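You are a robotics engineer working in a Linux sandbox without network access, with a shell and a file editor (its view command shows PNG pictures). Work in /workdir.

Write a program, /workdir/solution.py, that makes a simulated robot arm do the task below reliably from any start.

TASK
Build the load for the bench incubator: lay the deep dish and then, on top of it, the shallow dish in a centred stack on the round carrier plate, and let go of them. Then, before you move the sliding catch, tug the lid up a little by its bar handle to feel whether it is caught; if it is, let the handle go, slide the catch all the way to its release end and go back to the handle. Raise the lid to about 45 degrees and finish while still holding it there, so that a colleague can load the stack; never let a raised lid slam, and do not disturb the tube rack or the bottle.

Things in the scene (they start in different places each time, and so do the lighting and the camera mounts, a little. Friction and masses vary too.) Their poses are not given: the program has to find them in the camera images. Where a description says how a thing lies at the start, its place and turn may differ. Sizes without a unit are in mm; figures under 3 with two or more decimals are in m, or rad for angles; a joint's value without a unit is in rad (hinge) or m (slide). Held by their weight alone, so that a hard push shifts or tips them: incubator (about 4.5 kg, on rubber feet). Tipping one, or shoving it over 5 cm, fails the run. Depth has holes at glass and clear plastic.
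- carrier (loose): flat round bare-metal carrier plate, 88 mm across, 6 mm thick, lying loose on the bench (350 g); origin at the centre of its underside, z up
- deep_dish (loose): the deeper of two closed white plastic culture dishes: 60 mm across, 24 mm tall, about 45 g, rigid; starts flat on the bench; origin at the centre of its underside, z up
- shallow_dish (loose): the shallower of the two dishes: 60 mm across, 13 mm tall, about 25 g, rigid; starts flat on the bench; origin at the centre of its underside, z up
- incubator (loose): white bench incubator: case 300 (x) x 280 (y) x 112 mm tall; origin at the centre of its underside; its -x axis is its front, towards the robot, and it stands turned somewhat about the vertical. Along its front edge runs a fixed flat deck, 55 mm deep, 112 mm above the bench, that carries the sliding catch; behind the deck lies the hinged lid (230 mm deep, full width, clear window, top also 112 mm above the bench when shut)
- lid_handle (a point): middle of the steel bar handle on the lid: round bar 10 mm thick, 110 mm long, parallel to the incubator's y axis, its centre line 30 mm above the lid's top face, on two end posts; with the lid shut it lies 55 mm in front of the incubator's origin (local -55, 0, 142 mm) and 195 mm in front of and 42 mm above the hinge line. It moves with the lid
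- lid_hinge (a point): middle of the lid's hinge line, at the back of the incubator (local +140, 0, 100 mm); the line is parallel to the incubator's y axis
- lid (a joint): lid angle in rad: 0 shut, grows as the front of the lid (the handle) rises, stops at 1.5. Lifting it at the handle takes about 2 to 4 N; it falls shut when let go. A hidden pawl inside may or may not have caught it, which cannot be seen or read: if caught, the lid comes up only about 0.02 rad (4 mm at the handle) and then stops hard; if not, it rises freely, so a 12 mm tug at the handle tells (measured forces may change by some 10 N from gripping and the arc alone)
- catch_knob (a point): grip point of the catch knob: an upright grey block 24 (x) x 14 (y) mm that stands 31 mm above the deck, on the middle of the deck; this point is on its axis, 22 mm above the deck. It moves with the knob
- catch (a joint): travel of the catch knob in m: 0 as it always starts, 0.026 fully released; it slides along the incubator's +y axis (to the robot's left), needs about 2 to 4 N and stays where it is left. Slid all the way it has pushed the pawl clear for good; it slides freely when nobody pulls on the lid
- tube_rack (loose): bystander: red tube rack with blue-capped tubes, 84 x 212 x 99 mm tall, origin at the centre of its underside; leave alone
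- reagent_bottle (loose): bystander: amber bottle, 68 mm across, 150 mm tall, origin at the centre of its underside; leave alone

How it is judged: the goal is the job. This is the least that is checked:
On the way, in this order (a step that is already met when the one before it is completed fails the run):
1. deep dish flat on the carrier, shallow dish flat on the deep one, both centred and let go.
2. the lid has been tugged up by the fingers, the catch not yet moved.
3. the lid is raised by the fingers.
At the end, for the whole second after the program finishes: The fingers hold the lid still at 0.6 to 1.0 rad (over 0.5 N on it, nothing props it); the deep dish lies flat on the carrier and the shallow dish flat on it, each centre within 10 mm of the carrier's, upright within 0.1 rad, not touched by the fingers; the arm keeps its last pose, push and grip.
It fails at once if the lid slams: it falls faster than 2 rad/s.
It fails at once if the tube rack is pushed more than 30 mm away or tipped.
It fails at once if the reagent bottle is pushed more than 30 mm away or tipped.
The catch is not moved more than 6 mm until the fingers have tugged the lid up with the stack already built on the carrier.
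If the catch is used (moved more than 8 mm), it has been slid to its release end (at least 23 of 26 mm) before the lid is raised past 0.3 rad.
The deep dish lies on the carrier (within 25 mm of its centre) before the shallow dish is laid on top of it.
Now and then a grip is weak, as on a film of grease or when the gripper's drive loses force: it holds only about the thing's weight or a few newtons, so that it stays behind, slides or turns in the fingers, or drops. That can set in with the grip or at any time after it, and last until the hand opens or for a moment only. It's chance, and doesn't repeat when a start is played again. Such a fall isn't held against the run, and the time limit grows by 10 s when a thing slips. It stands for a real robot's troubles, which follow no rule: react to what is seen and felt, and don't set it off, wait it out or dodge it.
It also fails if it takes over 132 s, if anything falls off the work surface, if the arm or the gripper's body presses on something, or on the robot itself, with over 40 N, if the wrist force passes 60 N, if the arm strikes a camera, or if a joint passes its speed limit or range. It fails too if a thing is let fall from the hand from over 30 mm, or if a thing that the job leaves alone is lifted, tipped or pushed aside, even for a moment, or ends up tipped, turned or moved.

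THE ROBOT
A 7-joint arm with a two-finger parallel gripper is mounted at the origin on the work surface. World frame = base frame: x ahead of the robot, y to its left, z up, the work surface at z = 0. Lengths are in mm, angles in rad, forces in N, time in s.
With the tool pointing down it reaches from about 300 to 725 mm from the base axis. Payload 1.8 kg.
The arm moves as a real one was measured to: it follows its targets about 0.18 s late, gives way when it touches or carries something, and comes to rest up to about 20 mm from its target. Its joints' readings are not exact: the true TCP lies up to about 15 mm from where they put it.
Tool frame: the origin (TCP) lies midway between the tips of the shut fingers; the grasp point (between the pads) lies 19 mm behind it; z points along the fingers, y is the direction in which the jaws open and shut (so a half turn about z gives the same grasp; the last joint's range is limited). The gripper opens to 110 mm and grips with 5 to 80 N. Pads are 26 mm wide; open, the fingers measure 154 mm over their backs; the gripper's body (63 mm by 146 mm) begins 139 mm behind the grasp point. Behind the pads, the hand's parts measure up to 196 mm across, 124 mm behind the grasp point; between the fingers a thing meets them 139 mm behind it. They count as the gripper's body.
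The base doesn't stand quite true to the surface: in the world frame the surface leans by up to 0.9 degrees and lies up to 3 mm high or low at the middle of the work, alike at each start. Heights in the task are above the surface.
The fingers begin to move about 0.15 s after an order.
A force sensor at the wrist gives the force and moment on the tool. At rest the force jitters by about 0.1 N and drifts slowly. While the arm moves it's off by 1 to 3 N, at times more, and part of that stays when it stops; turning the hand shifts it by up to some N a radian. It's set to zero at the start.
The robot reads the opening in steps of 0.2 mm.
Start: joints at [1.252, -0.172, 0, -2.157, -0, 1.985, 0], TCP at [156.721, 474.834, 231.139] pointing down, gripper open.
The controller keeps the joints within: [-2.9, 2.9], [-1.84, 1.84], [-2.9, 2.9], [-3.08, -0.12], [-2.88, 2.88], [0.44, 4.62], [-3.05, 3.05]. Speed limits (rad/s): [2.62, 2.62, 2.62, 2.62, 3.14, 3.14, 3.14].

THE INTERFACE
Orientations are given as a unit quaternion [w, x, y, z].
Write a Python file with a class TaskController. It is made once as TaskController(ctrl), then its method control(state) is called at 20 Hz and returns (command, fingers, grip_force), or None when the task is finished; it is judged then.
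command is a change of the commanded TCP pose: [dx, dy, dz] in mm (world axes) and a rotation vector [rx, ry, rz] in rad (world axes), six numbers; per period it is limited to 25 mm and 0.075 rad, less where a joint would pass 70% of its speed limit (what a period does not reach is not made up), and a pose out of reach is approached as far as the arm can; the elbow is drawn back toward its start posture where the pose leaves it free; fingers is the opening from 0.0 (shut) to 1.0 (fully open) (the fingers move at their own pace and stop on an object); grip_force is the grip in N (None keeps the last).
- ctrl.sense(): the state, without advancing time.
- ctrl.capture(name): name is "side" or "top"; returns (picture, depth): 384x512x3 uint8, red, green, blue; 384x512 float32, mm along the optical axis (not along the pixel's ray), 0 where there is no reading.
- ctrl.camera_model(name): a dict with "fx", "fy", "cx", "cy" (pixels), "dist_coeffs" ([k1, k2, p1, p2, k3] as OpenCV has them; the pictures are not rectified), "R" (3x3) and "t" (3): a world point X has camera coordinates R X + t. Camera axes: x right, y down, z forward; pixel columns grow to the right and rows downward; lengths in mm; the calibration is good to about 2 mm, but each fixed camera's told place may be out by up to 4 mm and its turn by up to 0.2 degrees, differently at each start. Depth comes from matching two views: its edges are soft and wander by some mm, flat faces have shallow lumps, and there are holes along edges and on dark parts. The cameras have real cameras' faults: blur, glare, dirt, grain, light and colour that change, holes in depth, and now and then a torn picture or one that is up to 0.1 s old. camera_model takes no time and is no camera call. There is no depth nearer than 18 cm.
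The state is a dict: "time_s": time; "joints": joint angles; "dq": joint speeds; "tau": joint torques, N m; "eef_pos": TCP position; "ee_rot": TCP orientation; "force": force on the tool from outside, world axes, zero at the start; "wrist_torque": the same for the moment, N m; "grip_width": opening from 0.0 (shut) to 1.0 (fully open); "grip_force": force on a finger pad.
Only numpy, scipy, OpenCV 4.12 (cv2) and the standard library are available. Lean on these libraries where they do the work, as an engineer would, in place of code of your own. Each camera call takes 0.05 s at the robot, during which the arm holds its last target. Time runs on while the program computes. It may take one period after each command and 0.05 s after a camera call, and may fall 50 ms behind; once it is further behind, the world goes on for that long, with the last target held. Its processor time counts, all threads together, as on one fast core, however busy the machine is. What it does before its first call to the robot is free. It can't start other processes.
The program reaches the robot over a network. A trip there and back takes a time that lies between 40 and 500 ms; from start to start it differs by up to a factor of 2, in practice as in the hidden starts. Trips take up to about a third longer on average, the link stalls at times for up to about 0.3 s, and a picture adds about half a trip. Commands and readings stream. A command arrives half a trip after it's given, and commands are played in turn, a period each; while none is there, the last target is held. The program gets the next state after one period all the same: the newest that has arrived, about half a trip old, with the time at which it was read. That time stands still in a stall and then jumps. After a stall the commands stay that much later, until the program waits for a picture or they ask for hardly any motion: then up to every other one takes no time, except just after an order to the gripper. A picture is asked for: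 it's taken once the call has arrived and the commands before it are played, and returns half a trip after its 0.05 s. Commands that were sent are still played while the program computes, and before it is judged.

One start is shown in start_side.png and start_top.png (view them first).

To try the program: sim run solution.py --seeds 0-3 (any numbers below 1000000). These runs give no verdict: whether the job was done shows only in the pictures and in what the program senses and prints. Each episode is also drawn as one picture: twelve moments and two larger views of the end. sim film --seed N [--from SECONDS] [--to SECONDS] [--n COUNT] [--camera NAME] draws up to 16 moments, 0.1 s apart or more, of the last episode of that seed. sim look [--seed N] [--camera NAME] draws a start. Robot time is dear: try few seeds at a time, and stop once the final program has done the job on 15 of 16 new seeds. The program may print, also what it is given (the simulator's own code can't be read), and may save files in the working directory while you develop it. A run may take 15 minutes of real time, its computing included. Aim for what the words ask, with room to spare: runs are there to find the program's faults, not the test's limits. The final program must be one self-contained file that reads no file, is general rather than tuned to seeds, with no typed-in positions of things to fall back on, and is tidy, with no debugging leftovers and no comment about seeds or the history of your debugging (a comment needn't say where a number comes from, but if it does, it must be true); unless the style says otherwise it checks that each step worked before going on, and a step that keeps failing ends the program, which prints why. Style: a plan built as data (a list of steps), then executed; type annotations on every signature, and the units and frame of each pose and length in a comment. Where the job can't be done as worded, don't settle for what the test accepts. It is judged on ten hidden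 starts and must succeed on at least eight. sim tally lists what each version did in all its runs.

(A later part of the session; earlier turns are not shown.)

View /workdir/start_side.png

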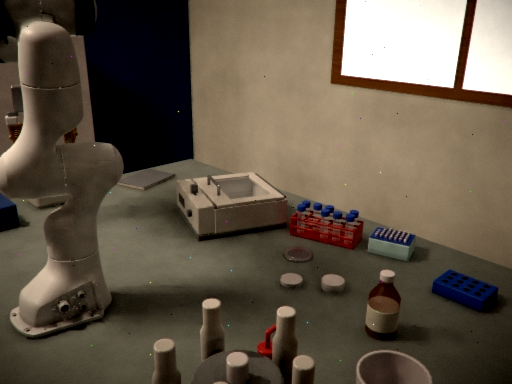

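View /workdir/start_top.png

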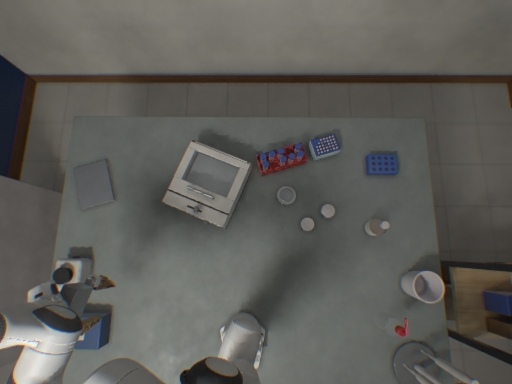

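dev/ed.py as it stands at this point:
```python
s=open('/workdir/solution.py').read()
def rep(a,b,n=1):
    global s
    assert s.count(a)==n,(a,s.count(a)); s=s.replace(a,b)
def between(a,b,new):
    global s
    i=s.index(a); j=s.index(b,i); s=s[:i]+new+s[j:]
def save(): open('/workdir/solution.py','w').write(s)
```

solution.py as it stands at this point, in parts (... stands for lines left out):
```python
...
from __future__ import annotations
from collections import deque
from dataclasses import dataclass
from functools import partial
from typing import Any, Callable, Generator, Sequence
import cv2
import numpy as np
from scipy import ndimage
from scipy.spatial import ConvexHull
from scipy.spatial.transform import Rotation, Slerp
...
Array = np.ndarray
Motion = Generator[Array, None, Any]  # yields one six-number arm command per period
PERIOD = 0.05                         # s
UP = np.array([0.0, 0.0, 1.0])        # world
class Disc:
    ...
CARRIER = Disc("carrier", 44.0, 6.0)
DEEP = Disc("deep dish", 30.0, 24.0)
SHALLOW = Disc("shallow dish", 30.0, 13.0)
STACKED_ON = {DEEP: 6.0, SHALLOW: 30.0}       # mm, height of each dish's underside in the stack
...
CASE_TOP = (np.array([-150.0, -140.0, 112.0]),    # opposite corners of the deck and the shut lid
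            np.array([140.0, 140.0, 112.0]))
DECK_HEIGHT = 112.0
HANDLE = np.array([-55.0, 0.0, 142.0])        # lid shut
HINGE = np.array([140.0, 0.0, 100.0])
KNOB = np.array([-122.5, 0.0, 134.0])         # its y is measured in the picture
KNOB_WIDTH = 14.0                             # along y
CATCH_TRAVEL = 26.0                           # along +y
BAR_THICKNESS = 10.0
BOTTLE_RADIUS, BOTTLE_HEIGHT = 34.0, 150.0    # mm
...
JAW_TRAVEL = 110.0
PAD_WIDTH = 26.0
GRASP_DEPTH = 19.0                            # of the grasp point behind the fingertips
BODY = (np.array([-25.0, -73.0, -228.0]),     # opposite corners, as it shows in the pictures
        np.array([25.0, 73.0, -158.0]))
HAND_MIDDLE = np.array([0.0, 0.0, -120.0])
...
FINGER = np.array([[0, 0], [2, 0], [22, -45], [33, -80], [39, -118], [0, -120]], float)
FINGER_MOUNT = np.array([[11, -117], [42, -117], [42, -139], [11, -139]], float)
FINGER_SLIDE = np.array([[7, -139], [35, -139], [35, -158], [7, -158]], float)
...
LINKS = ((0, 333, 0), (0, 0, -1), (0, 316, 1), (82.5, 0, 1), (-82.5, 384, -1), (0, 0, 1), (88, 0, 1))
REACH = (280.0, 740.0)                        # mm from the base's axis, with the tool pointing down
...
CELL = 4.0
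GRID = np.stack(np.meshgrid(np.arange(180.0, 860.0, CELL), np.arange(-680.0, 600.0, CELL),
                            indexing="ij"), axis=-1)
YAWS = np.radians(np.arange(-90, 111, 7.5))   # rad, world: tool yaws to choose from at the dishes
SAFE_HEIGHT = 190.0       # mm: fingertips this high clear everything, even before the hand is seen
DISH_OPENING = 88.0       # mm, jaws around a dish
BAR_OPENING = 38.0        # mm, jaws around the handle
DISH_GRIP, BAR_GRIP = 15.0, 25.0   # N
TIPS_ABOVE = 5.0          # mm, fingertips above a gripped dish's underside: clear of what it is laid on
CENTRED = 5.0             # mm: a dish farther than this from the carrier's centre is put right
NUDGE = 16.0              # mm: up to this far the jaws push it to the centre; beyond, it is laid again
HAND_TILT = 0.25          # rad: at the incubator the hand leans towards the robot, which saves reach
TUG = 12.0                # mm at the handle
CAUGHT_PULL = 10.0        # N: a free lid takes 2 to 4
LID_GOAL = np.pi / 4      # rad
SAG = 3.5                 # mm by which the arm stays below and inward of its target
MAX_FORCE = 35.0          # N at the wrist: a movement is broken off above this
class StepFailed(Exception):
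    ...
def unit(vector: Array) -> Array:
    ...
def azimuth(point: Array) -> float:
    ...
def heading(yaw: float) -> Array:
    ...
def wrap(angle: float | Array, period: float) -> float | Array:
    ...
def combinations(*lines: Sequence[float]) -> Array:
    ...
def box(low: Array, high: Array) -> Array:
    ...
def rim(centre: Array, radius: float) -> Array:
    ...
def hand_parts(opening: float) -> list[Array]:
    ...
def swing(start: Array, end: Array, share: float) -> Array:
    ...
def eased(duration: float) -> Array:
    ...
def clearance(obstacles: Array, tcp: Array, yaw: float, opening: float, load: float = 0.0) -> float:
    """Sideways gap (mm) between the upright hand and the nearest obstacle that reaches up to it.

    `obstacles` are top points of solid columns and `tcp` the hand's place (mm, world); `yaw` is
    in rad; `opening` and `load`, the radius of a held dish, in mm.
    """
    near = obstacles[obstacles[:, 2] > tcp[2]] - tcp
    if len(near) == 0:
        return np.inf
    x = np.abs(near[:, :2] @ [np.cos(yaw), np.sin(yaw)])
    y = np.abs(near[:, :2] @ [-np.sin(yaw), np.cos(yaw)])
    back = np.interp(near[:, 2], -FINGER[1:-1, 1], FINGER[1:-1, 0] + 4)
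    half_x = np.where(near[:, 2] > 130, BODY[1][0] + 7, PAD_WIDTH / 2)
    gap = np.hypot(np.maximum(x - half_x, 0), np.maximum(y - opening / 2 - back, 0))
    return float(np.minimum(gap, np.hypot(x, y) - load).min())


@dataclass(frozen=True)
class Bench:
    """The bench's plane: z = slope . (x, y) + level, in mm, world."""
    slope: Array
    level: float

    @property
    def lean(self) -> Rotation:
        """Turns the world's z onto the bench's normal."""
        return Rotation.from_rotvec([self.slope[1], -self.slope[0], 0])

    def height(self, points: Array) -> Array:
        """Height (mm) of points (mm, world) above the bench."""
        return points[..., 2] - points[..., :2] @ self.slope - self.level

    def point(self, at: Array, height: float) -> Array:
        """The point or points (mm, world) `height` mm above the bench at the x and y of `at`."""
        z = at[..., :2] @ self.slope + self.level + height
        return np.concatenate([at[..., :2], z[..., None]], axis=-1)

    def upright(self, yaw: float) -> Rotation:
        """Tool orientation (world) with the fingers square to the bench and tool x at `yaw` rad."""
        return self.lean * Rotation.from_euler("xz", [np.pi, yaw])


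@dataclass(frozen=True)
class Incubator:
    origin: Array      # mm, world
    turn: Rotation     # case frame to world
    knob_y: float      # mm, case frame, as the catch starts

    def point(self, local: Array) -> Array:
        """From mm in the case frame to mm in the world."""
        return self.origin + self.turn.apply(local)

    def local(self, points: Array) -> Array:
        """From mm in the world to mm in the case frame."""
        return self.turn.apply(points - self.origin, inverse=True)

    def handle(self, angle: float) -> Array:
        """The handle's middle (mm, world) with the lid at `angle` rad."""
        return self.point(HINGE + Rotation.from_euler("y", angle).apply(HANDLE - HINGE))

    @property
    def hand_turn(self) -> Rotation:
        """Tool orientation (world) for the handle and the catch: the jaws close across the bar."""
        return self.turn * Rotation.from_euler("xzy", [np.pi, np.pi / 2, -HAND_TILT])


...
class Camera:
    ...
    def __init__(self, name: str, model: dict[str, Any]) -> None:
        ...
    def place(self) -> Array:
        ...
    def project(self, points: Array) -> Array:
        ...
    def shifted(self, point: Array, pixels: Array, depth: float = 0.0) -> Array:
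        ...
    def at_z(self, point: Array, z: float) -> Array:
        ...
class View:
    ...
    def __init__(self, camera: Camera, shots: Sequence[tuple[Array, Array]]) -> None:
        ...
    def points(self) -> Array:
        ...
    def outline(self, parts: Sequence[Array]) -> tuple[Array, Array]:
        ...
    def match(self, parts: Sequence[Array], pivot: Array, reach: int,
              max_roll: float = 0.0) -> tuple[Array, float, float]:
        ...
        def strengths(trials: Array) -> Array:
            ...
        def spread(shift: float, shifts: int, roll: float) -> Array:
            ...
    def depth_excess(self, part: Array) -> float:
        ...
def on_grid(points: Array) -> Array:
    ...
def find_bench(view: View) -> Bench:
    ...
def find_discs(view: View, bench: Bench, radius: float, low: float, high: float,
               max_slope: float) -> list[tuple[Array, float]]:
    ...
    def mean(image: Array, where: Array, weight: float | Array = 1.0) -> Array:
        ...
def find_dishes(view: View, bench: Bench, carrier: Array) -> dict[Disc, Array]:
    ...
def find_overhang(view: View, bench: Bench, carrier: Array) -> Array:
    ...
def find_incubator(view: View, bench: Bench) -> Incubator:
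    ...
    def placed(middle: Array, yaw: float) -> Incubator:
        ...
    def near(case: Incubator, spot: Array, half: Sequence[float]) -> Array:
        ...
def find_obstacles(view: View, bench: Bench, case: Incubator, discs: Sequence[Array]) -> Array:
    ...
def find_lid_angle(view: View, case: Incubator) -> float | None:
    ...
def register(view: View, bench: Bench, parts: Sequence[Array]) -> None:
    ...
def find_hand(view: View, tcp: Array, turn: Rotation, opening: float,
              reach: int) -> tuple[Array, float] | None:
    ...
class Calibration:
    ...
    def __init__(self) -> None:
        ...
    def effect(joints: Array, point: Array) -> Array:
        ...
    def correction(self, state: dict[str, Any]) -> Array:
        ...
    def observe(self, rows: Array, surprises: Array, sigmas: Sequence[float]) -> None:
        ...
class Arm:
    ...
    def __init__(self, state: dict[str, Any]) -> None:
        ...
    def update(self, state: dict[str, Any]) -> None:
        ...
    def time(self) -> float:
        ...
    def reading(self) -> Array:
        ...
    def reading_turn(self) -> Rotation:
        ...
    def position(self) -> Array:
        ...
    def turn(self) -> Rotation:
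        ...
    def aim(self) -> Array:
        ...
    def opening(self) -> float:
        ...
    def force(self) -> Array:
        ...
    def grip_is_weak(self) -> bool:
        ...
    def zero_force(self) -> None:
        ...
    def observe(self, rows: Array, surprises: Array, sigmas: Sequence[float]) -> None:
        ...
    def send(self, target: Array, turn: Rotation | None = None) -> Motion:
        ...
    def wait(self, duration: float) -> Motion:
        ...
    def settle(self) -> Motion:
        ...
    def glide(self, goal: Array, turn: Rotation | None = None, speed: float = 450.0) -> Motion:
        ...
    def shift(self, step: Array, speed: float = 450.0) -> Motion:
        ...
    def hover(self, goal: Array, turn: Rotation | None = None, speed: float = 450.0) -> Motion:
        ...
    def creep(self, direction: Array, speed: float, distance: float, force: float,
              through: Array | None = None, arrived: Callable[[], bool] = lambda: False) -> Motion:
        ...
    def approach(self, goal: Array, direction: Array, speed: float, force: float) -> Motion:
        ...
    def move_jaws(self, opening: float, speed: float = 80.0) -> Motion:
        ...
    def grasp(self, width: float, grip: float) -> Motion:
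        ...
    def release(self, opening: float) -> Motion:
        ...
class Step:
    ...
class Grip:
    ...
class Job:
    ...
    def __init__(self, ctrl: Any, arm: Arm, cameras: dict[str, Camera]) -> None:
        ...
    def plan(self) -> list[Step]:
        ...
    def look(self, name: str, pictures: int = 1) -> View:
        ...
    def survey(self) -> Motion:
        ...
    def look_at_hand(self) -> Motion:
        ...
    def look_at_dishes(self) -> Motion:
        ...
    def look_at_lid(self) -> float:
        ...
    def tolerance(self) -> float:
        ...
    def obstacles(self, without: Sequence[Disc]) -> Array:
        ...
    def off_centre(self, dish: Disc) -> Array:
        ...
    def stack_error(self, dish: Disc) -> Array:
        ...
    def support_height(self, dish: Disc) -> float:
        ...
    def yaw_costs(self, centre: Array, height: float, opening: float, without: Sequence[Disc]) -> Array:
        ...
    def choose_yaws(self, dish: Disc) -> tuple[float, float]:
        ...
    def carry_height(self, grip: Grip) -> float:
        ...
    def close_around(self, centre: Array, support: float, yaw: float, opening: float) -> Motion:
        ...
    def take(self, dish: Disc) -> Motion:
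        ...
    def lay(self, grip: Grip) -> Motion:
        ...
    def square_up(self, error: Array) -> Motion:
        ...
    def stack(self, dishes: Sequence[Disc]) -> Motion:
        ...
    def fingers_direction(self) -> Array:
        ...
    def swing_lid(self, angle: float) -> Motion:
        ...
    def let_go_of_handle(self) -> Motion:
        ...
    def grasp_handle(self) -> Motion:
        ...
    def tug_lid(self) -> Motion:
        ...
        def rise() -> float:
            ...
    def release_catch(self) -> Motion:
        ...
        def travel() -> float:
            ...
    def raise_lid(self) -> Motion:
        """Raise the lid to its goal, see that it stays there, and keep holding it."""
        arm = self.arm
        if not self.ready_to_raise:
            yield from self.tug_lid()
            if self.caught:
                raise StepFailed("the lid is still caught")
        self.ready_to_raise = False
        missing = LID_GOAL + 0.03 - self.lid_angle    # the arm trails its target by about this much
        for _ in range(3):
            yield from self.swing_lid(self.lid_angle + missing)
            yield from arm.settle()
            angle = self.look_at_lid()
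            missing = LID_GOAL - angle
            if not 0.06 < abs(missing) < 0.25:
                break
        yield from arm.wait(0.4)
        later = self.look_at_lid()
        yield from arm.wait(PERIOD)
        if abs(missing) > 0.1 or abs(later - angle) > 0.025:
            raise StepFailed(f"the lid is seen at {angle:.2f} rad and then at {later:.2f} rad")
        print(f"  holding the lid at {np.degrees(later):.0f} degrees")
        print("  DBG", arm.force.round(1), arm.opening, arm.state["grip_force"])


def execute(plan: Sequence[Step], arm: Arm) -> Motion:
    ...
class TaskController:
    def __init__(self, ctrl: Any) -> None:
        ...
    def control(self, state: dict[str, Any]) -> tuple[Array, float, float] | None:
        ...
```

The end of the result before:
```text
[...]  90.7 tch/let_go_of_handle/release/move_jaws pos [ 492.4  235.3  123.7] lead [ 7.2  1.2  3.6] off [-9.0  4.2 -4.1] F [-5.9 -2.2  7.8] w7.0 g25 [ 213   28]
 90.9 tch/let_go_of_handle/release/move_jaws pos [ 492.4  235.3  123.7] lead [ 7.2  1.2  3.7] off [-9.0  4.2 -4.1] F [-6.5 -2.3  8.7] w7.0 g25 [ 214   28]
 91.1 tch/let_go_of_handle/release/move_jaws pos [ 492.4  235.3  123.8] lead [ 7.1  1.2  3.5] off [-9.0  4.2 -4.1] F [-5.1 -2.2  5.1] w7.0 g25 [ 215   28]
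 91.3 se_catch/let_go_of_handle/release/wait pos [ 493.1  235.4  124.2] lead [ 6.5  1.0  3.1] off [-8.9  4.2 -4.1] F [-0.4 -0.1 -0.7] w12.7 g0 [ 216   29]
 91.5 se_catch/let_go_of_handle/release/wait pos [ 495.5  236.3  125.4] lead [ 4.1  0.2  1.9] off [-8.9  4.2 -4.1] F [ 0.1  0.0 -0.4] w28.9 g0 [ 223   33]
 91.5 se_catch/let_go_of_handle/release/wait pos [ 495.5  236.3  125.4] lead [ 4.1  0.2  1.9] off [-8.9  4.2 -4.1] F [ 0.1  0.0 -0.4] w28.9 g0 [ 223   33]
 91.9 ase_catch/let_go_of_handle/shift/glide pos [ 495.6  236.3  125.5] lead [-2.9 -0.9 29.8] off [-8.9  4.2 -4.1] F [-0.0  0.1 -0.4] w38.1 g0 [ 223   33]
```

```bash
cd /workdir; cat > dev/e4.py <<'E'
from ed import *
import ed
ed.s='\n'.join(l for l in ed.s.split('\n') if 'DBG' not in l and 'self.dbg' not in l)
rep('''        print(f"  holding the lid''','''        if arm.grip_is_weak:
            raise StepFailed("the grip is too weak to trust with the lid")
        print(f"  holding the lid''')
save()
E
cd dev; python3 e4.py; cd ..; awk 'length>110{print FILENAME": "FNR": "length}' solution.py; sed -n 1,110p solution.py; sed -n '/^class Step:/,$p' solution.py
```

```text
"""Stack two culture dishes on a carrier plate, then open an incubator's lid and hold it.

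The top camera finds the things, the side camera finds the hand (whose joint readings are
inexact), and the wrist's force sensor finds contacts. The job is the list of steps in
`Job.plan`; `execute` runs it.

Units: mm, rad, N and s; places in a picture in pixels.
Frames:
  world     the robot's base frame as the top camera sees it. The side camera is registered to
            it, and the arm's readings are corrected to it by looking at the hand.
  reading   the base frame as the arm's joint readings have it.
  tool      origin between the fingertips, z along the fingers, y along the jaws' travel.
  case      the incubator's: origin at the centre of its underside, -x its front, z up.
A "height" is measured from the bench, which is not quite the world's z = 0.
"""
from __future__ import annotations

from collections import deque
from dataclasses import dataclass
from functools import partial
from typing import Any, Callable, Generator, Sequence

import cv2
import numpy as np
from scipy import ndimage
from scipy.spatial import ConvexHull
from scipy.spatial.transform import Rotation, Slerp

cv2.setNumThreads(1)

Array = np.ndarray
Motion = Generator[Array, None, Any]  # yields one six-number arm command per period

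PERIOD = 0.05                         # s
UP = np.array([0.0, 0.0, 1.0])        # world


@dataclass(frozen=True)
class Disc:
    """A flat round thing."""
    name: str
    radius: float     # mm
    thickness: float  # mm


CARRIER = Disc("carrier", 44.0, 6.0)
DEEP = Disc("deep dish", 30.0, 24.0)
SHALLOW = Disc("shallow dish", 30.0, 13.0)
STACKED_ON = {DEEP: 6.0, SHALLOW: 30.0}       # mm, height of each dish's underside in the stack

# The incubator, in mm, case frame.
CASE_TOP = (np.array([-150.0, -140.0, 112.0]),    # opposite corners of the deck and the shut lid
            np.array([140.0, 140.0, 112.0]))
DECK_HEIGHT = 112.0
HANDLE = np.array([-55.0, 0.0, 142.0])        # lid shut
HINGE = np.array([140.0, 0.0, 100.0])
KNOB = np.array([-122.5, 0.0, 134.0])         # its y is measured in the picture
KNOB_WIDTH = 14.0                             # along y
CATCH_TRAVEL = 26.0                           # along +y
BAR_THICKNESS = 10.0

BOTTLE_RADIUS, BOTTLE_HEIGHT = 34.0, 150.0    # mm

# The hand, in mm, tool frame.
JAW_TRAVEL = 110.0
PAD_WIDTH = 26.0
GRASP_DEPTH = 19.0                            # of the grasp point behind the fingertips
BODY = (np.array([-25.0, -73.0, -228.0]),     # opposite corners, as it shows in the pictures
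        np.array([25.0, 73.0, -158.0]))
HAND_MIDDLE = np.array([0.0, 0.0, -120.0])
# Side outlines as (distance outward from the pad's face, z), read off the pictures.
FINGER = np.array([[0, 0], [2, 0], [22, -45], [33, -80], [39, -118], [0, -120]], float)
FINGER_MOUNT = np.array([[11, -117], [42, -117], [42, -139], [11, -139]], float)
FINGER_SLIDE = np.array([[7, -139], [35, -139], [35, -158], [7, -158]], float)

# The arm's links as modified Denavit-Hartenberg rows: a (mm), d (mm), alpha (quarter turns).
LINKS = ((0, 333, 0), (0, 0, -1), (0, 316, 1), (82.5, 0, 1), (-82.5, 384, -1), (0, 0, 1), (88, 0, 1))
REACH = (280.0, 740.0)                        # mm from the base's axis, with the tool pointing down

# The searched part of the bench, in and just beyond the arm's reach: mm, world.
CELL = 4.0
GRID = np.stack(np.meshgrid(np.arange(180.0, 860.0, CELL), np.arange(-680.0, 600.0, CELL),
                            indexing="ij"), axis=-1)

YAWS = np.radians(np.arange(-90, 111, 7.5))   # rad, world: tool yaws to choose from at the dishes
SAFE_HEIGHT = 190.0       # mm: fingertips this high clear everything, even before the hand is seen
DISH_OPENING = 88.0       # mm, jaws around a dish
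BAR_OPENING = 38.0        # mm, jaws around the handle
DISH_GRIP, BAR_GRIP = 15.0, 25.0   # N
TIPS_ABOVE = 5.0          # mm, fingertips above a gripped dish's underside: clear of what it is laid on
CENTRED = 5.0             # mm: a dish farther than this from the carrier's centre is put right
NUDGE = 16.0              # mm: up to this far the jaws push it to the centre; beyond, it is laid again
HAND_TILT = 0.25          # rad: at the incubator the hand leans towards the robot, which saves reach
TUG = 12.0                # mm at the handle
CAUGHT_PULL = 10.0        # N: a free lid takes 2 to 4
LID_GOAL = np.pi / 4      # rad
SAG = 3.5                 # mm by which the arm stays below and inward of its target
MAX_FORCE = 35.0          # N at the wrist: a movement is broken off above this


class StepFailed(Exception):
    """A step did not work; the message says why."""


# ---------------------------------------------------------------------------------- geometry

def unit(vector: Array) -> Array:
    return vector / np.linalg.norm(vector)


class Step:
    name: str
    action: Callable[[], Motion]                  # raises StepFailed unless its own check passes
    needed: Callable[[], bool] = lambda: True
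    tries: int = 4
    retry_from: str | None = None                 # an earlier step to go back to after a failure


@dataclass(frozen=True)
class Grip:
    """How a dish was taken."""
    dish: Disc
    centre: Array           # mm, world: where the dish lay
    state: dict[str, Any]   # the robot's, as the fingers closed
    yaw: float              # rad, of the tool then
    tips_above: float       # mm, of the fingertips above the dish's underside
    place_yaw: float        # rad, of the tool for laying it down


class Job:
    """What is known of the scene, and the steps that work on it."""

    bench: Bench
    case: Incubator
    carrier: Array                  # mm, world: the centre of its top face
    dishes: dict[Disc, Array]
    fixtures: Array                 # mm, world: top points of everything but the three discs
    grip: Grip

    def __init__(self, ctrl: Any, arm: Arm, cameras: dict[str, Camera]) -> None:
        self.ctrl, self.arm, self.cameras = ctrl, arm, cameras
        self.hand_seen = False
        self.bench_felt = False
        self.dishes_stale = False   # the hand has been at the dishes since they were last seen
        self.overhang = np.zeros(3)  # mm, world; see `find_overhang`
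        self.caught = False
        self.ready_to_raise = False  # the handle is held, and the last tug found the lid free
        self.lid_angle = 0.0        # rad: where on the lid's arc the hand has been sent

    def plan(self) -> list[Step]:
        return [
            Step("survey the bench", self.survey),
            Step("lay the deep dish on the carrier", partial(self.stack, [DEEP]), tries=5),
            Step("lay the shallow dish on the deep one", partial(self.stack, [DEEP, SHALLOW]), tries=5),
            Step("tug the lid", self.tug_lid),
            Step("release the catch", self.release_catch, needed=lambda: self.caught),
            Step("raise the lid and hold it", self.raise_lid, retry_from="release the catch"),
        ]

    # ------------------------------------------------------------------ looking

    def look(self, name: str, pictures: int = 1) -> View:
        shots = [self.ctrl.capture(name) for _ in range(pictures)]
        self.arm.update(self.ctrl.sense())
        return View(self.cameras[name], shots)

    def survey(self) -> Motion:
        """Find everything, and register the side camera to the top one."""
        yield from self.arm.wait(PERIOD)
        shots, times = [], []
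        for name in ("top", "side") * 2:
            shots.append(self.ctrl.capture(name))
            self.arm.update(self.ctrl.sense())
            times.append(self.arm.time)
        # A picture takes one and a half round trips and one period.
        self.arm.round_trip = float(np.clip((np.median(np.diff(times)) - PERIOD) / 1.5, 0.05, 0.6))
        top, side = View(self.cameras["top"], shots[::2]), View(self.cameras["side"], shots[1::2])

        self.bench = bench = find_bench(top)
        self.case = find_incubator(top, bench)
        plates = find_discs(top, bench, CARRIER.radius, 3.0, 9.0, 0.08)
        if not plates or plates[0][1] < 1.4:
            raise StepFailed("the carrier is not seen")
        self.carrier = bench.point(plates[0][0], CARRIER.thickness)
        self.dishes = find_dishes(top, bench, self.carrier)
        if len(self.dishes) < 2:
            raise StepFailed("the two dishes are not both seen")
        tops = {CARRIER: self.carrier}
        tops.update({dish: bench.point(top, dish.thickness) for dish, top in self.dishes.items()})
        self.fixtures = find_obstacles(top, bench, self.case, list(tops.values()))
        register(side, bench, [rim(centre, disc.radius) for disc, centre in tops.items()])

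    def look_at_hand(self) -> Motion:
        """Correct the arm's readings, where it now stands, by the side camera."""
        arm, camera = self.arm, self.cameras["side"]
        for _ in range(3):
            yield from arm.settle()
            view = self.look("side")
            seen = find_hand(view, arm.position, arm.turn, arm.opening, 6 if self.hand_seen else 10)
            if seen is None:
                continue
            shift, roll = seen
            middle, body = arm.position + arm.turn.apply([HAND_MIDDLE, np.mean(BODY, axis=0)])
            sight = unit(middle - camera.place)
            across = unit(np.cross(sight, UP))
            upward = np.cross(across, sight)
            at_middle, at_body = (Calibration.effect(arm.state["joints"], at) for at in (middle, body))
            arm.observe(np.array([across @ at_middle[:3], upward @ at_middle[:3], sight @ at_body[:3],
                                  sight @ at_middle[3:]]),
                        np.array([across @ shift, upward @ shift, sight @ shift, roll]),
                        [0.6, 2.0, 2.5, 0.006])
            self.hand_seen = True
            return
        if not self.hand_seen:
            raise StepFailed("the hand is not seen")

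    def look_at_dishes(self) -> Motion:
        """Swing the empty hand out of the top camera's way and find the dishes again."""
        angle = azimuth(self.carrier) + 0.45
        aside = self.bench.point(400 * heading(angle), SAFE_HEIGHT)
        yield from self.arm.glide(self.bench.point(self.arm.aim, SAFE_HEIGHT))
        yield from self.arm.glide(aside)
        yield from self.arm.wait(0.2)
        view = self.look("top", 2)
        self.dishes = find_dishes(view, self.bench, self.carrier)
        self.overhang = find_overhang(view, self.bench, self.carrier)
        self.dishes_stale = False

    def look_at_lid(self) -> float:
        """The lid's angle (rad); if the arm hides it, the angle at which the hand would hold it."""
        seen = find_lid_angle(self.look("top"), self.case)
        if seen is not None:
            return seen
        held, shut = self.case.local(self.arm.position - GRASP_DEPTH * self.fingers_direction), HANDLE
        return float(np.subtract(*(np.arctan2(p[2] - HINGE[2], HINGE[0] - p[0]) for p in (held, shut))))

    # ------------------------------------------------------------------ the stack

    @property
    def tolerance(self) -> float:
        """How far off centre (mm) a dish may stay; more once the time left is needed for the lid."""
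        return CENTRED if self.arm.time < 62 else 1.5 * CENTRED

    def obstacles(self, without: Sequence[Disc]) -> Array:
        """Top points (mm, world) of everything on the bench but these discs."""
        tops = {CARRIER: self.carrier, **self.dishes}
        return np.vstack([self.fixtures] + [rim(top, disc.radius) for disc, top in tops.items()
                                            if disc not in without])

    def off_centre(self, dish: Disc) -> Array:
        """A dish's offset (mm, world) from the carrier's axis; infinite unless it lies on its level."""
        top = self.dishes.get(dish)
        if top is None or abs(self.bench.height(top) - STACKED_ON[dish] - dish.thickness) > 4:
            return np.full(3, np.inf)
        return (top - self.carrier) * [1, 1, 0]

    def stack_error(self, dish: Disc) -> Array:
        """The worst offset (mm, world) in the stack that this dish tops."""
        own = self.off_centre(dish)
        covered = dish == SHALLOW and np.linalg.norm(self.overhang) > np.linalg.norm(own) + 1
        return self.overhang if covered else own

    def support_height(self, dish: Disc) -> float:
        """Height (mm) of what a dish lies on: the bench, the carrier or the deep dish."""
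        underside = self.bench.height(self.dishes[dish]) - dish.thickness
        levels = (0.0, STACKED_ON[DEEP], STACKED_ON[SHALLOW])
        return min(levels, key=lambda level: abs(level - underside))

    def yaw_costs(self, centre: Array, height: float, opening: float, without: Sequence[Disc]) -> Array:
        """How cramped the hand is at each of YAWS around `centre` (mm, world), in mm of missing room.

        Its tips are `height` mm up and `opening` mm apart; the discs in `without` are no obstacle.
        """
        others = self.obstacles([*without, CARRIER] if height > CARRIER.thickness else without)
        others = others[np.linalg.norm((others - centre)[:, :2], axis=1) < 180]
        tcp = self.bench.point(centre, height)
        room = np.array([clearance(others, tcp, yaw, opening) for yaw in YAWS])
        twisted = np.abs(YAWS - azimuth(centre)) > 2.4   # near the last joint's limit
        return np.maximum(25 - room, 0) + 1000 * twisted

    def choose_yaws(self, dish: Disc) -> tuple[float, float]:
        """Tool yaws (rad) for taking and for laying a dish.

        Room for the fingers counts most. Next, the same yaw for both, which cancels errors along
        the pads; then jaws that travel across the side camera's view, where it measures best.
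        """
        ends = ((self.dishes[dish], self.support_height(dish)), (self.carrier, STACKED_ON[dish]))
        take, lay = (self.yaw_costs(centre, height + 2, DISH_OPENING, [dish])
                     + 2 * np.abs(wrap(YAWS - azimuth(centre - self.cameras["side"].place), np.pi))
                     for centre, height in ends)
        total = take[:, None] + lay[None, :] + 6 * np.abs(YAWS[:, None] - YAWS[None, :])
        i, j = np.unravel_index(total.argmin(), total.shape)
        if max(take[i], lay[j]) >= 25:
            raise StepFailed(f"there is no room for the fingers around the {dish.name}")
        return float(YAWS[i]), float(YAWS[j])

    def carry_height(self, grip: Grip) -> float:
        """The lowest fingertip height (mm) at which a held dish passes everything on its way."""
        others = self.obstacles([grip.dish])
        shares = np.linspace(0, 1, 14)
        lowest = max(STACKED_ON[grip.dish], self.bench.height(self.arm.position)) + 22
        for height in np.arange(lowest, SAFE_HEIGHT, 15):
            start, end = (self.bench.point(at, height - 18) for at in (self.arm.position, self.carrier))
            room = [clearance(others, swing(start, end, s), grip.yaw + s * (grip.place_yaw - grip.yaw),
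                              2 * grip.dish.radius, grip.dish.radius) for s in shares]
            if min(room) > 20:
                return float(height)
        return SAFE_HEIGHT

    def close_around(self, centre: Array, support: float, yaw: float, opening: float) -> Motion:
        """Come down around a dish, to just above what it lies on, and close the jaws.

        `centre` is in mm, world, the support's height and the jaws' `opening` in mm, `yaw` in rad.
        """
        arm, bench = self.arm, self.bench
        self.dishes_stale = True
        arm.jaws = opening
        yield from arm.hover(bench.point(centre, SAFE_HEIGHT), bench.upright(yaw))
        if not self.hand_seen:
            yield from self.look_at_hand()
        above = max(support + 36, bench.height(centre) + 14)
        yield from arm.hover(bench.point(centre, above), bench.upright(yaw), 250)
        yield from self.look_at_hand()
        arm.zero_force()
        # The first time the fingertips go on until they touch, which fixes the hand's true height.
        goal = bench.point(centre, support + (TIPS_ABOVE if self.bench_felt else -30))
        if (yield from arm.approach(goal, -UP, 15.0, 3.0)):
            too_high = bench.height(arm.position) - support
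            if too_high > (9 if self.bench_felt else 14):
                raise StepFailed(f"the fingertips touched something {too_high:.0f} mm too high")
            if not self.bench_felt:
                effect = Calibration.effect(arm.state["joints"], arm.position)
                arm.observe(effect[2:3], np.array([0.5 - too_high]), [0.7])
                self.bench_felt = True
            yield from arm.shift(UP * (arm.position[2] + 3 * SAG - arm.aim[2]))
        elif not self.bench_felt:
            raise StepFailed("the fingertips do not find the bench")
        if np.linalg.norm((arm.position - centre)[:2]) > 8:
            raise StepFailed("the hand does not come down around the dish")
        yield from arm.grasp(2 * DEEP.radius, DISH_GRIP)

    def take(self, dish: Disc) -> Motion:
        """Grip a dish where it lies."""
        arm = self.arm
        centre, support = self.dishes[dish], self.support_height(dish)
        if not REACH[0] < np.hypot(centre[0], centre[1]) < REACH[1]:
            raise StepFailed(f"the {dish.name} is out of reach")
        yaw, place_yaw = self.choose_yaws(dish)
        yield from self.close_around(centre, support, yaw, DISH_OPENING)
        self.grip = Grip(dish, centre, arm.state, yaw, self.bench.height(arm.position) - support, place_yaw)

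    def lay(self, grip: Grip) -> Motion:
        """Carry the held dish to the stack, set it down by feel and let go."""
        arm, bench = self.arm, self.bench
        height, rest = self.carry_height(grip), STACKED_ON[grip.dish] + grip.tips_above
        yield from arm.shift(UP * (height + SAG - bench.height(arm.aim)), 150)
        yield from arm.hover(bench.point(self.carrier, height), bench.upright(grip.place_yaw), 220)
        yield from arm.hover(bench.point(self.carrier, rest + 23), speed=150)
        yield from self.look_at_hand()
        # The jaws centre the dish along their travel; along the pads it stays where it lay.
        taken_at = grip.state["eef_pos"] + arm.calibration.correction(grip.state)[:3]
        along_pads = (grip.centre - taken_at) @ heading(grip.yaw)
        spot = self.carrier - along_pads * heading(grip.place_yaw)
        arm.zero_force()
        if not ((yield from arm.creep(-UP, 12.0, bench.height(arm.aim) - rest - 1, 3.0, spot))
                or (yield from arm.creep(-UP, 5.0, 25.0, 1.5, spot))):
            raise StepFailed("the dish meets nothing to rest on")
        # With the pressure off, the opening fingers drag nothing along.
        yield from arm.shift(UP * (arm.position[2] + 1.5 * SAG - arm.aim[2]))
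        yield from arm.wait(0.2)
        yield from arm.release(DISH_OPENING - 4)

    def square_up(self, error: Array) -> Motion:
        """Close the jaws on the carrier's axis, across the offset `error` (mm, world), and let go."""
        opening = min(DISH_OPENING + 1.5 * np.linalg.norm(error), JAW_TRAVEL)
        askew = np.abs(wrap(YAWS + np.pi / 2 - azimuth(error), np.pi))
        costs = self.yaw_costs(self.carrier, STACKED_ON[DEEP] + 2, opening, [DEEP, SHALLOW]) + 25 * askew
        top = self.bench.point(self.carrier, STACKED_ON[SHALLOW] + SHALLOW.thickness)
        yield from self.close_around(top, STACKED_ON[DEEP] + 2, float(YAWS[costs.argmin()]), opening)
        yield from self.arm.release(DISH_OPENING)

    def stack(self, dishes: Sequence[Disc]) -> Motion:
        """Put right the lowest of these dishes that is not in its place, and check the top one."""
        arm, last = self.arm, dishes[-1]
        if arm.holding is None:
            if self.dishes_stale:
                yield from arm.release(DISH_OPENING)
                yield from self.look_at_dishes()
            for dish in dishes:
                if dish in self.dishes and np.linalg.norm(self.stack_error(dish)) > self.tolerance:
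                    if np.linalg.norm(self.off_centre(dish)) < NUDGE:
                        yield from self.square_up(self.stack_error(dish))
                    elif dish == DEEP or DEEP in self.dishes or self.support_height(dish) > DEEP.thickness:
                        yield from self.take(dish)
                    break
        if arm.holding is not None:
            yield from self.lay(self.grip)
        if self.dishes_stale:
            yield from self.look_at_dishes()
        error = np.linalg.norm(self.stack_error(last))
        if error == np.inf:
            self.dishes_stale = len(self.dishes) < 2
            raise StepFailed(f"the {last.name} is not seen in the stack")
        if error > self.tolerance:
            raise StepFailed(f"the stack is {error:.1f} mm off centre")
        print(f"  the stack is centred within {error:.1f} mm")

    # ------------------------------------------------------------------ the lid

    @property
    def fingers_direction(self) -> Array:
        """Tool z at the incubator, world."""
        return self.case.hand_turn.apply(UP)

    def swing_lid(self, angle: float) -> Motion:
        """Move the target along the handle's arc to a lid angle (rad)."""
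        arm, case, start = self.arm, self.case, self.lid_angle
        for share in eased(0.4 + abs(angle - start) / 0.2):
            following = start + share * (angle - start)
            step = case.handle(following) - case.handle(self.lid_angle)
            self.lid_angle = following
            yield from arm.send(arm.target + step)
            if angle > start and -arm.force @ unit(step) > 1.5 * CAUGHT_PULL:
                raise StepFailed("the lid resists")

    def let_go_of_handle(self) -> Motion:
        """Lower a held lid until it rests, only then open the fingers, and draw them clear."""
        arm = self.arm
        if arm.holding is not None:
            yield from self.swing_lid(0.0)
            if not (yield from arm.creep(-UP, 15.0, 45.0, 3.5)):
                raise StepFailed("the lid does not come to rest")
            yield from arm.shift(UP * (arm.position[2] + SAG - arm.aim[2]))
        rise = HANDLE[2] + 32 - self.bench.height(arm.aim)
        if rise > 0:
            yield from arm.release(BAR_OPENING)
            yield from arm.shift(self.fingers_direction * rise / self.fingers_direction[2], 200)

    def grasp_handle(self) -> Motion:
        """Take the shut lid's handle."""
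        arm, case, inward = self.arm, self.case, self.fingers_direction
        yield from self.let_go_of_handle()
        arm.jaws = BAR_OPENING
        tcp = case.handle(0.0) + GRASP_DEPTH * inward
        yield from arm.hover(tcp - 55 * inward, case.hand_turn)
        yield from arm.hover(tcp - 42 * inward, case.hand_turn)
        yield from self.look_at_hand()
        arm.zero_force()
        blocked = yield from arm.approach(tcp, inward, 20.0, 4.0)
        if blocked or np.linalg.norm(arm.position - tcp) > 8:
            raise StepFailed("the fingers do not come down around the handle")
        arm.zero_force()
        yield from arm.grasp(BAR_THICKNESS, BAR_GRIP)
        self.lid_angle = 0.0

    def tug_lid(self) -> Motion:
        """Tug at the handle to feel whether the lid is caught; the camera checks what is felt."""
        arm, case = self.arm, self.case
        yield from self.grasp_handle()
        start, target = arm.position, arm.target
        direction, radius = unit(case.handle(0.06) - case.handle(0.0)), np.linalg.norm(HANDLE - HINGE)

        def rise() -> float:
            return (arm.position - start) @ direction

        # The arm runs on for a few mm after its readings have been taken.
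        yield from arm.creep(direction, 12.0, 55.0, CAUGHT_PULL, arrived=lambda: rise() > TUG - 3)
        self.lid_angle = float((arm.target - target) @ direction / radius)
        yield from arm.settle()
        pull, lid_rise = -arm.force @ direction, radius * self.look_at_lid()
        print(f"  tug: hand up {rise():.1f} mm, lid up {lid_rise:.1f} mm, pull {pull:.1f} N")
        self.caught = bool(pull > 0.8 * CAUGHT_PULL and lid_rise < 8)
        if not self.caught and (lid_rise < 8 or rise() - lid_rise > 6 or arm.grip_is_weak):
            raise StepFailed("the handle is not held firmly")
        self.ready_to_raise = not self.caught
        print("  the lid is " + ("caught" if self.caught else "free"))

    def release_catch(self) -> Motion:
        """Let the handle go and push the knob to its end stop with the side of the shut fingers."""
        arm, case, inward = self.arm, self.case, self.fingers_direction
        yield from self.let_go_of_handle()
        slide = case.turn.apply([0.0, 1.0, 0.0])
        touching = case.point(np.array([KNOB[0], case.knob_y - (KNOB_WIDTH + PAD_WIDTH) / 2,
                                        DECK_HEIGHT + 11]))
        start = touching - 12 * slide
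        yield from arm.hover(start - 50 * inward, case.hand_turn)
        arm.jaws = 0.0
        yield from arm.settle()
        arm.zero_force()
        if (yield from arm.approach(start, inward, 28.0, 4.0)):
            raise StepFailed("the fingers do not come down beside the knob")
        arm.zero_force()

        def travel() -> float:
            return (arm.position - touching) @ slide

        yield from arm.creep(slide, 16.0, 90.0, 9.0, arrived=lambda: travel() > CATCH_TRAVEL + 20)
        yield from arm.settle()
        pushed, force = travel(), -arm.force @ slide
        print(f"  catch: pushed {pushed:.1f} mm, against {force:.1f} N at the end")
        yield from arm.shift(slide * ((arm.position - arm.aim) @ slide - 12))
        yield from arm.shift(-56 * inward, 200)
        # Sliding takes 2 to 4 N, so this force is the end stop's; the fingers give a few mm under it.
        if force < 8 or not -8 < pushed - CATCH_TRAVEL < 18:
            raise StepFailed("the catch's end stop is not felt where it should be")
        self.caught = False

    def raise_lid(self) -> Motion:
        """Raise the lid to its goal, see that it stays there, and keep holding it."""
        arm = self.arm
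        if not self.ready_to_raise:
            yield from self.tug_lid()
            if self.caught:
                raise StepFailed("the lid is still caught")
        self.ready_to_raise = False
        missing = LID_GOAL + 0.03 - self.lid_angle    # the arm trails its target by about this much
        for _ in range(3):
            yield from self.swing_lid(self.lid_angle + missing)
            yield from arm.settle()
            angle = self.look_at_lid()
            missing = LID_GOAL - angle
            if not 0.06 < abs(missing) < 0.25:
                break
        yield from arm.wait(0.4)
        later = self.look_at_lid()
        yield from arm.wait(PERIOD)
        if abs(missing) > 0.1 or abs(later - angle) > 0.025:
            raise StepFailed(f"the lid is seen at {angle:.2f} rad and then at {later:.2f} rad")
        if arm.grip_is_weak:
            raise StepFailed("the grip is too weak to trust with the lid")
        print(f"  holding the lid at {np.degrees(later):.0f} degrees")


def execute(plan: Sequence[Step], arm: Arm) -> Motion:
    """Run the steps in turn; a failed one is tried again, and one that keeps failing ends the run."""
    names = [step.name for step in plan]
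    failures = dict.fromkeys(names, 0)
    index = 0
    while index < len(plan):
        step = plan[index]
        try:
            if step.needed():
                print(f"{arm.time:5.1f} s  {step.name}")
                yield from step.action()
            index += 1
        except StepFailed as failure:
            failures[step.name] += 1
            print(f"{arm.time:5.1f} s  failed: {failure}")
            if failures[step.name] >= step.tries:
                print(f"Giving up: could not {step.name} in {step.tries} tries; last because {failure}.")
                return
            index = names.index(step.retry_from or step.name)
    print(f"{arm.time:5.1f} s  done")


class TaskController:
    def __init__(self, ctrl: Any) -> None:
        cameras = {name: Camera(name, ctrl.camera_model(name)) for name in ("top", "side")}
        self.arm = Arm(ctrl.sense())
        self.job = Job(ctrl, self.arm, cameras)
        self.motion = execute(self.job.plan(), self.arm)

    def control(self, state: dict[str, Any]) -> tuple[Array, float, float] | None:
        self.arm.update(state)
        command = next(self.motion, None)
        if command is None:
            return None
        return command, self.arm.jaws / JAW_TRAVEL, self.arm.grip
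```

```bash
cd /workdir; cat > dev/e5.py <<'E'
from ed import *
between("        seen = find_lid_angle(self.look","    # ------------------------------------------------------------------ the stack",'''        seen = find_lid_angle(self.look("top"), self.case)
        if seen is None:
            return self.case.angle_at(self.arm.position - GRASP_DEPTH * self.fingers_direction)
        return seen

''')
rep('''    @property
    def hand_turn''','''    def angle_at(self, handle: Array) -> float:
        """The lid's angle (rad) with its handle at this point (mm, world)."""
        now, shut = self.local(handle) - HINGE, HANDLE - HINGE
        return float(np.arctan2(now[2], -now[0]) - np.arctan2(shut[2], -shut[0]))

    @property
    def hand_turn''')
rep("return CENTRED if self.arm.time < 62 else 1.5 * CENTRED","return CENTRED if self.arm.time < LATE else CENTRED_WHEN_LATE")
rep("NUDGE = 16.0              # mm: up to this far the jaws push it to the centre; beyond, it is laid again\n",
"LATE = 62.0               # s: after this, the time left is needed for the lid ...\nCENTRED_WHEN_LATE = 7.5   # mm: ... and only a dish farther off than this is put right\nNUDGE = 16.0              # mm: up to this far the jaws push it to the centre; beyond, it is laid again\n")
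rep('''"""How far off centre (mm) a dish may stay; more once the time left is needed for the lid."""''','''"""How far off centre (mm) a dish may stay."""''')
rep('''"""Close the jaws on the carrier's axis, across the offset `error` (mm, world), and let go."""''','''"""Centre the stack: close the jaws about the carrier's axis, along `error` (mm, world)."""''')
rep("    dishes: dict[Disc, Array]\n    fixtures","    dishes: dict[Disc, Array]       # mm, world: the centres of their top faces, as last seen\n    fixtures")
between("        self.hand_seen = False\n","    def plan(",'''        self.hand_seen = False        # the side camera has corrected the readings
        self.bench_felt = False       # a touch has corrected their height
        self.dishes_stale = False     # the hand has been at the dishes since they were last seen
        self.overhang = np.zeros(3)   # mm, world; see `find_overhang`
        self.caught = False           # the last tug found the lid caught
        self.ready_to_raise = False   # the handle is held, and the last tug found the lid free
        self.lid_angle = 0.0          # rad: where on the lid's arc the hand has been sent

''')
rep('''        self.caught = bool(pull > 0.8 * CAUGHT_PULL and lid_rise < 8)
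        if not self.caught and (lid_rise < 8 or rise() - lid_rise > 6 or arm.grip_is_weak):''','''        self.caught = bool(pull > 0.8 * CAUGHT_PULL and lid_rise < TUG - 1)
        if not self.caught and (lid_rise < TUG - 3 or rise() - lid_rise > 6 or arm.grip_is_weak):''')
rep('''                    elif dish == DEEP or DEEP in self.dishes or self.support_height(dish) > DEEP.thickness:
''','''                    elif DEEP in self.dishes or self.support_height(dish) > DEEP.thickness:
                        # Either way, it is known where the deep dish lies.
''')
rep("        aside = self.bench.point(400 * heading(angle), SAFE_HEIGHT)","        aside = self.bench.point(400 * heading(angle), SAFE_HEIGHT)   # mm, world")
rep("        tcp = case.handle(0.0) + GRASP_DEPTH * inward\n","        tcp = case.handle(0.0) + GRASP_DEPTH * inward   # mm, world\n")
rep("        touching = case.point(np.array(","        # The TCP (mm, world) as the fingers' side meets the knob, and 12 mm short of that.\n        touching = case.point(np.array(")
rep("        spot = self.carrier - along_pads * heading(grip.place_yaw)\n","        spot = self.carrier - along_pads * heading(grip.place_yaw)   # mm, world\n")
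rep("        height, rest = self.carry_height(grip),","        # Fingertip heights (mm) on the way and with the dish at rest.\n        height, rest = self.carry_height(grip),")
rep("        start, target = arm.position, arm.target\n","        start, target = arm.position, arm.target   # mm; world and reading frame\n")
rep("            return (arm.position - start) @ direction\n","            \"\"\"mm that the hand has come up.\"\"\"\n            return (arm.position - start) @ direction\n")
rep("            return (arm.position - touching) @ slide\n","            \"\"\"mm that the hand has pushed the knob.\"\"\"\n            return (arm.position - touching) @ slide\n")
rep("        rise = HANDLE[2] + 32 - self.bench.height(arm.aim)\n","        rise = HANDLE[2] + 32 - self.bench.height(arm.aim)   # mm\n")
rep("        above = max(support + 36, bench.height(centre) + 14)\n","        above = max(support + 36, bench.height(centre) + 14)   # mm, height\n")
rep("Units: mm, rad, N and s; places in a picture in pixels.","Units: mm, rad, N and s, also where a bare number is used; places in a picture in pixels.")
save()
E
cd dev; python3 e5.py; cat > inject.py <<'E'

_plan=Job.plan
def plan(self):
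    p=_plan(self)
    def see():
        yield from self.arm.hover(self.bench.point(self.case.handle(0.),230),self.case.hand_turn); yield from self.look_at_hand()
    return [p[0],Step('see',see)]+p[3:]
Job.plan=plan
_raise=Job.raise_lid
def raise_lid(self):
    yield from _raise(self)
    if not hasattr(self,'once'):
        self.once=1; self.arm.grip=5.; raise StepFailed('injected weak grip')
Job.raise_lid=raise_lid
E
python3 mk.py x; cd ..; sim run dev/logged.py --seeds 7
```

```text
seed 7: ran (79.98 s, 0.23 s of it while the program computed)
  peaks (forces smoothed over 0.04 s; joint_speed as a share of its limit): {'wrist_N': 16.31, 'joint_speed': 0.36}
  printed:
      0.0 s  survey the bench
      2.5 s  see
      6.5 s  tug the lid
      tug: hand up 6.1 mm, lid up 5.7 mm, pull 14.3 N
      the lid is caught
     19.6 s  release the catch
      catch: pushed 30.2 mm, against 13.1 N at the end
     34.2 s  raise the lid and hold it
      tug: hand up 19.9 mm, lid up 20.2 mm, pull 3.1 N
      the lid is free
      holding the lid at 44 degrees
     52.6 s  failed: injected weak grip
     52.6 s  raise the lid and hold it
      tug: hand up 18.1 mm, lid up 18.2 mm, pull 2.7 N
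      the lid is free
      holding the lid at 42 degrees
     78.1 s  done
    log 7232 rt 0.38
seed 7 drawn, picture: /workdir/pics/film_19_7.png
1 run
```

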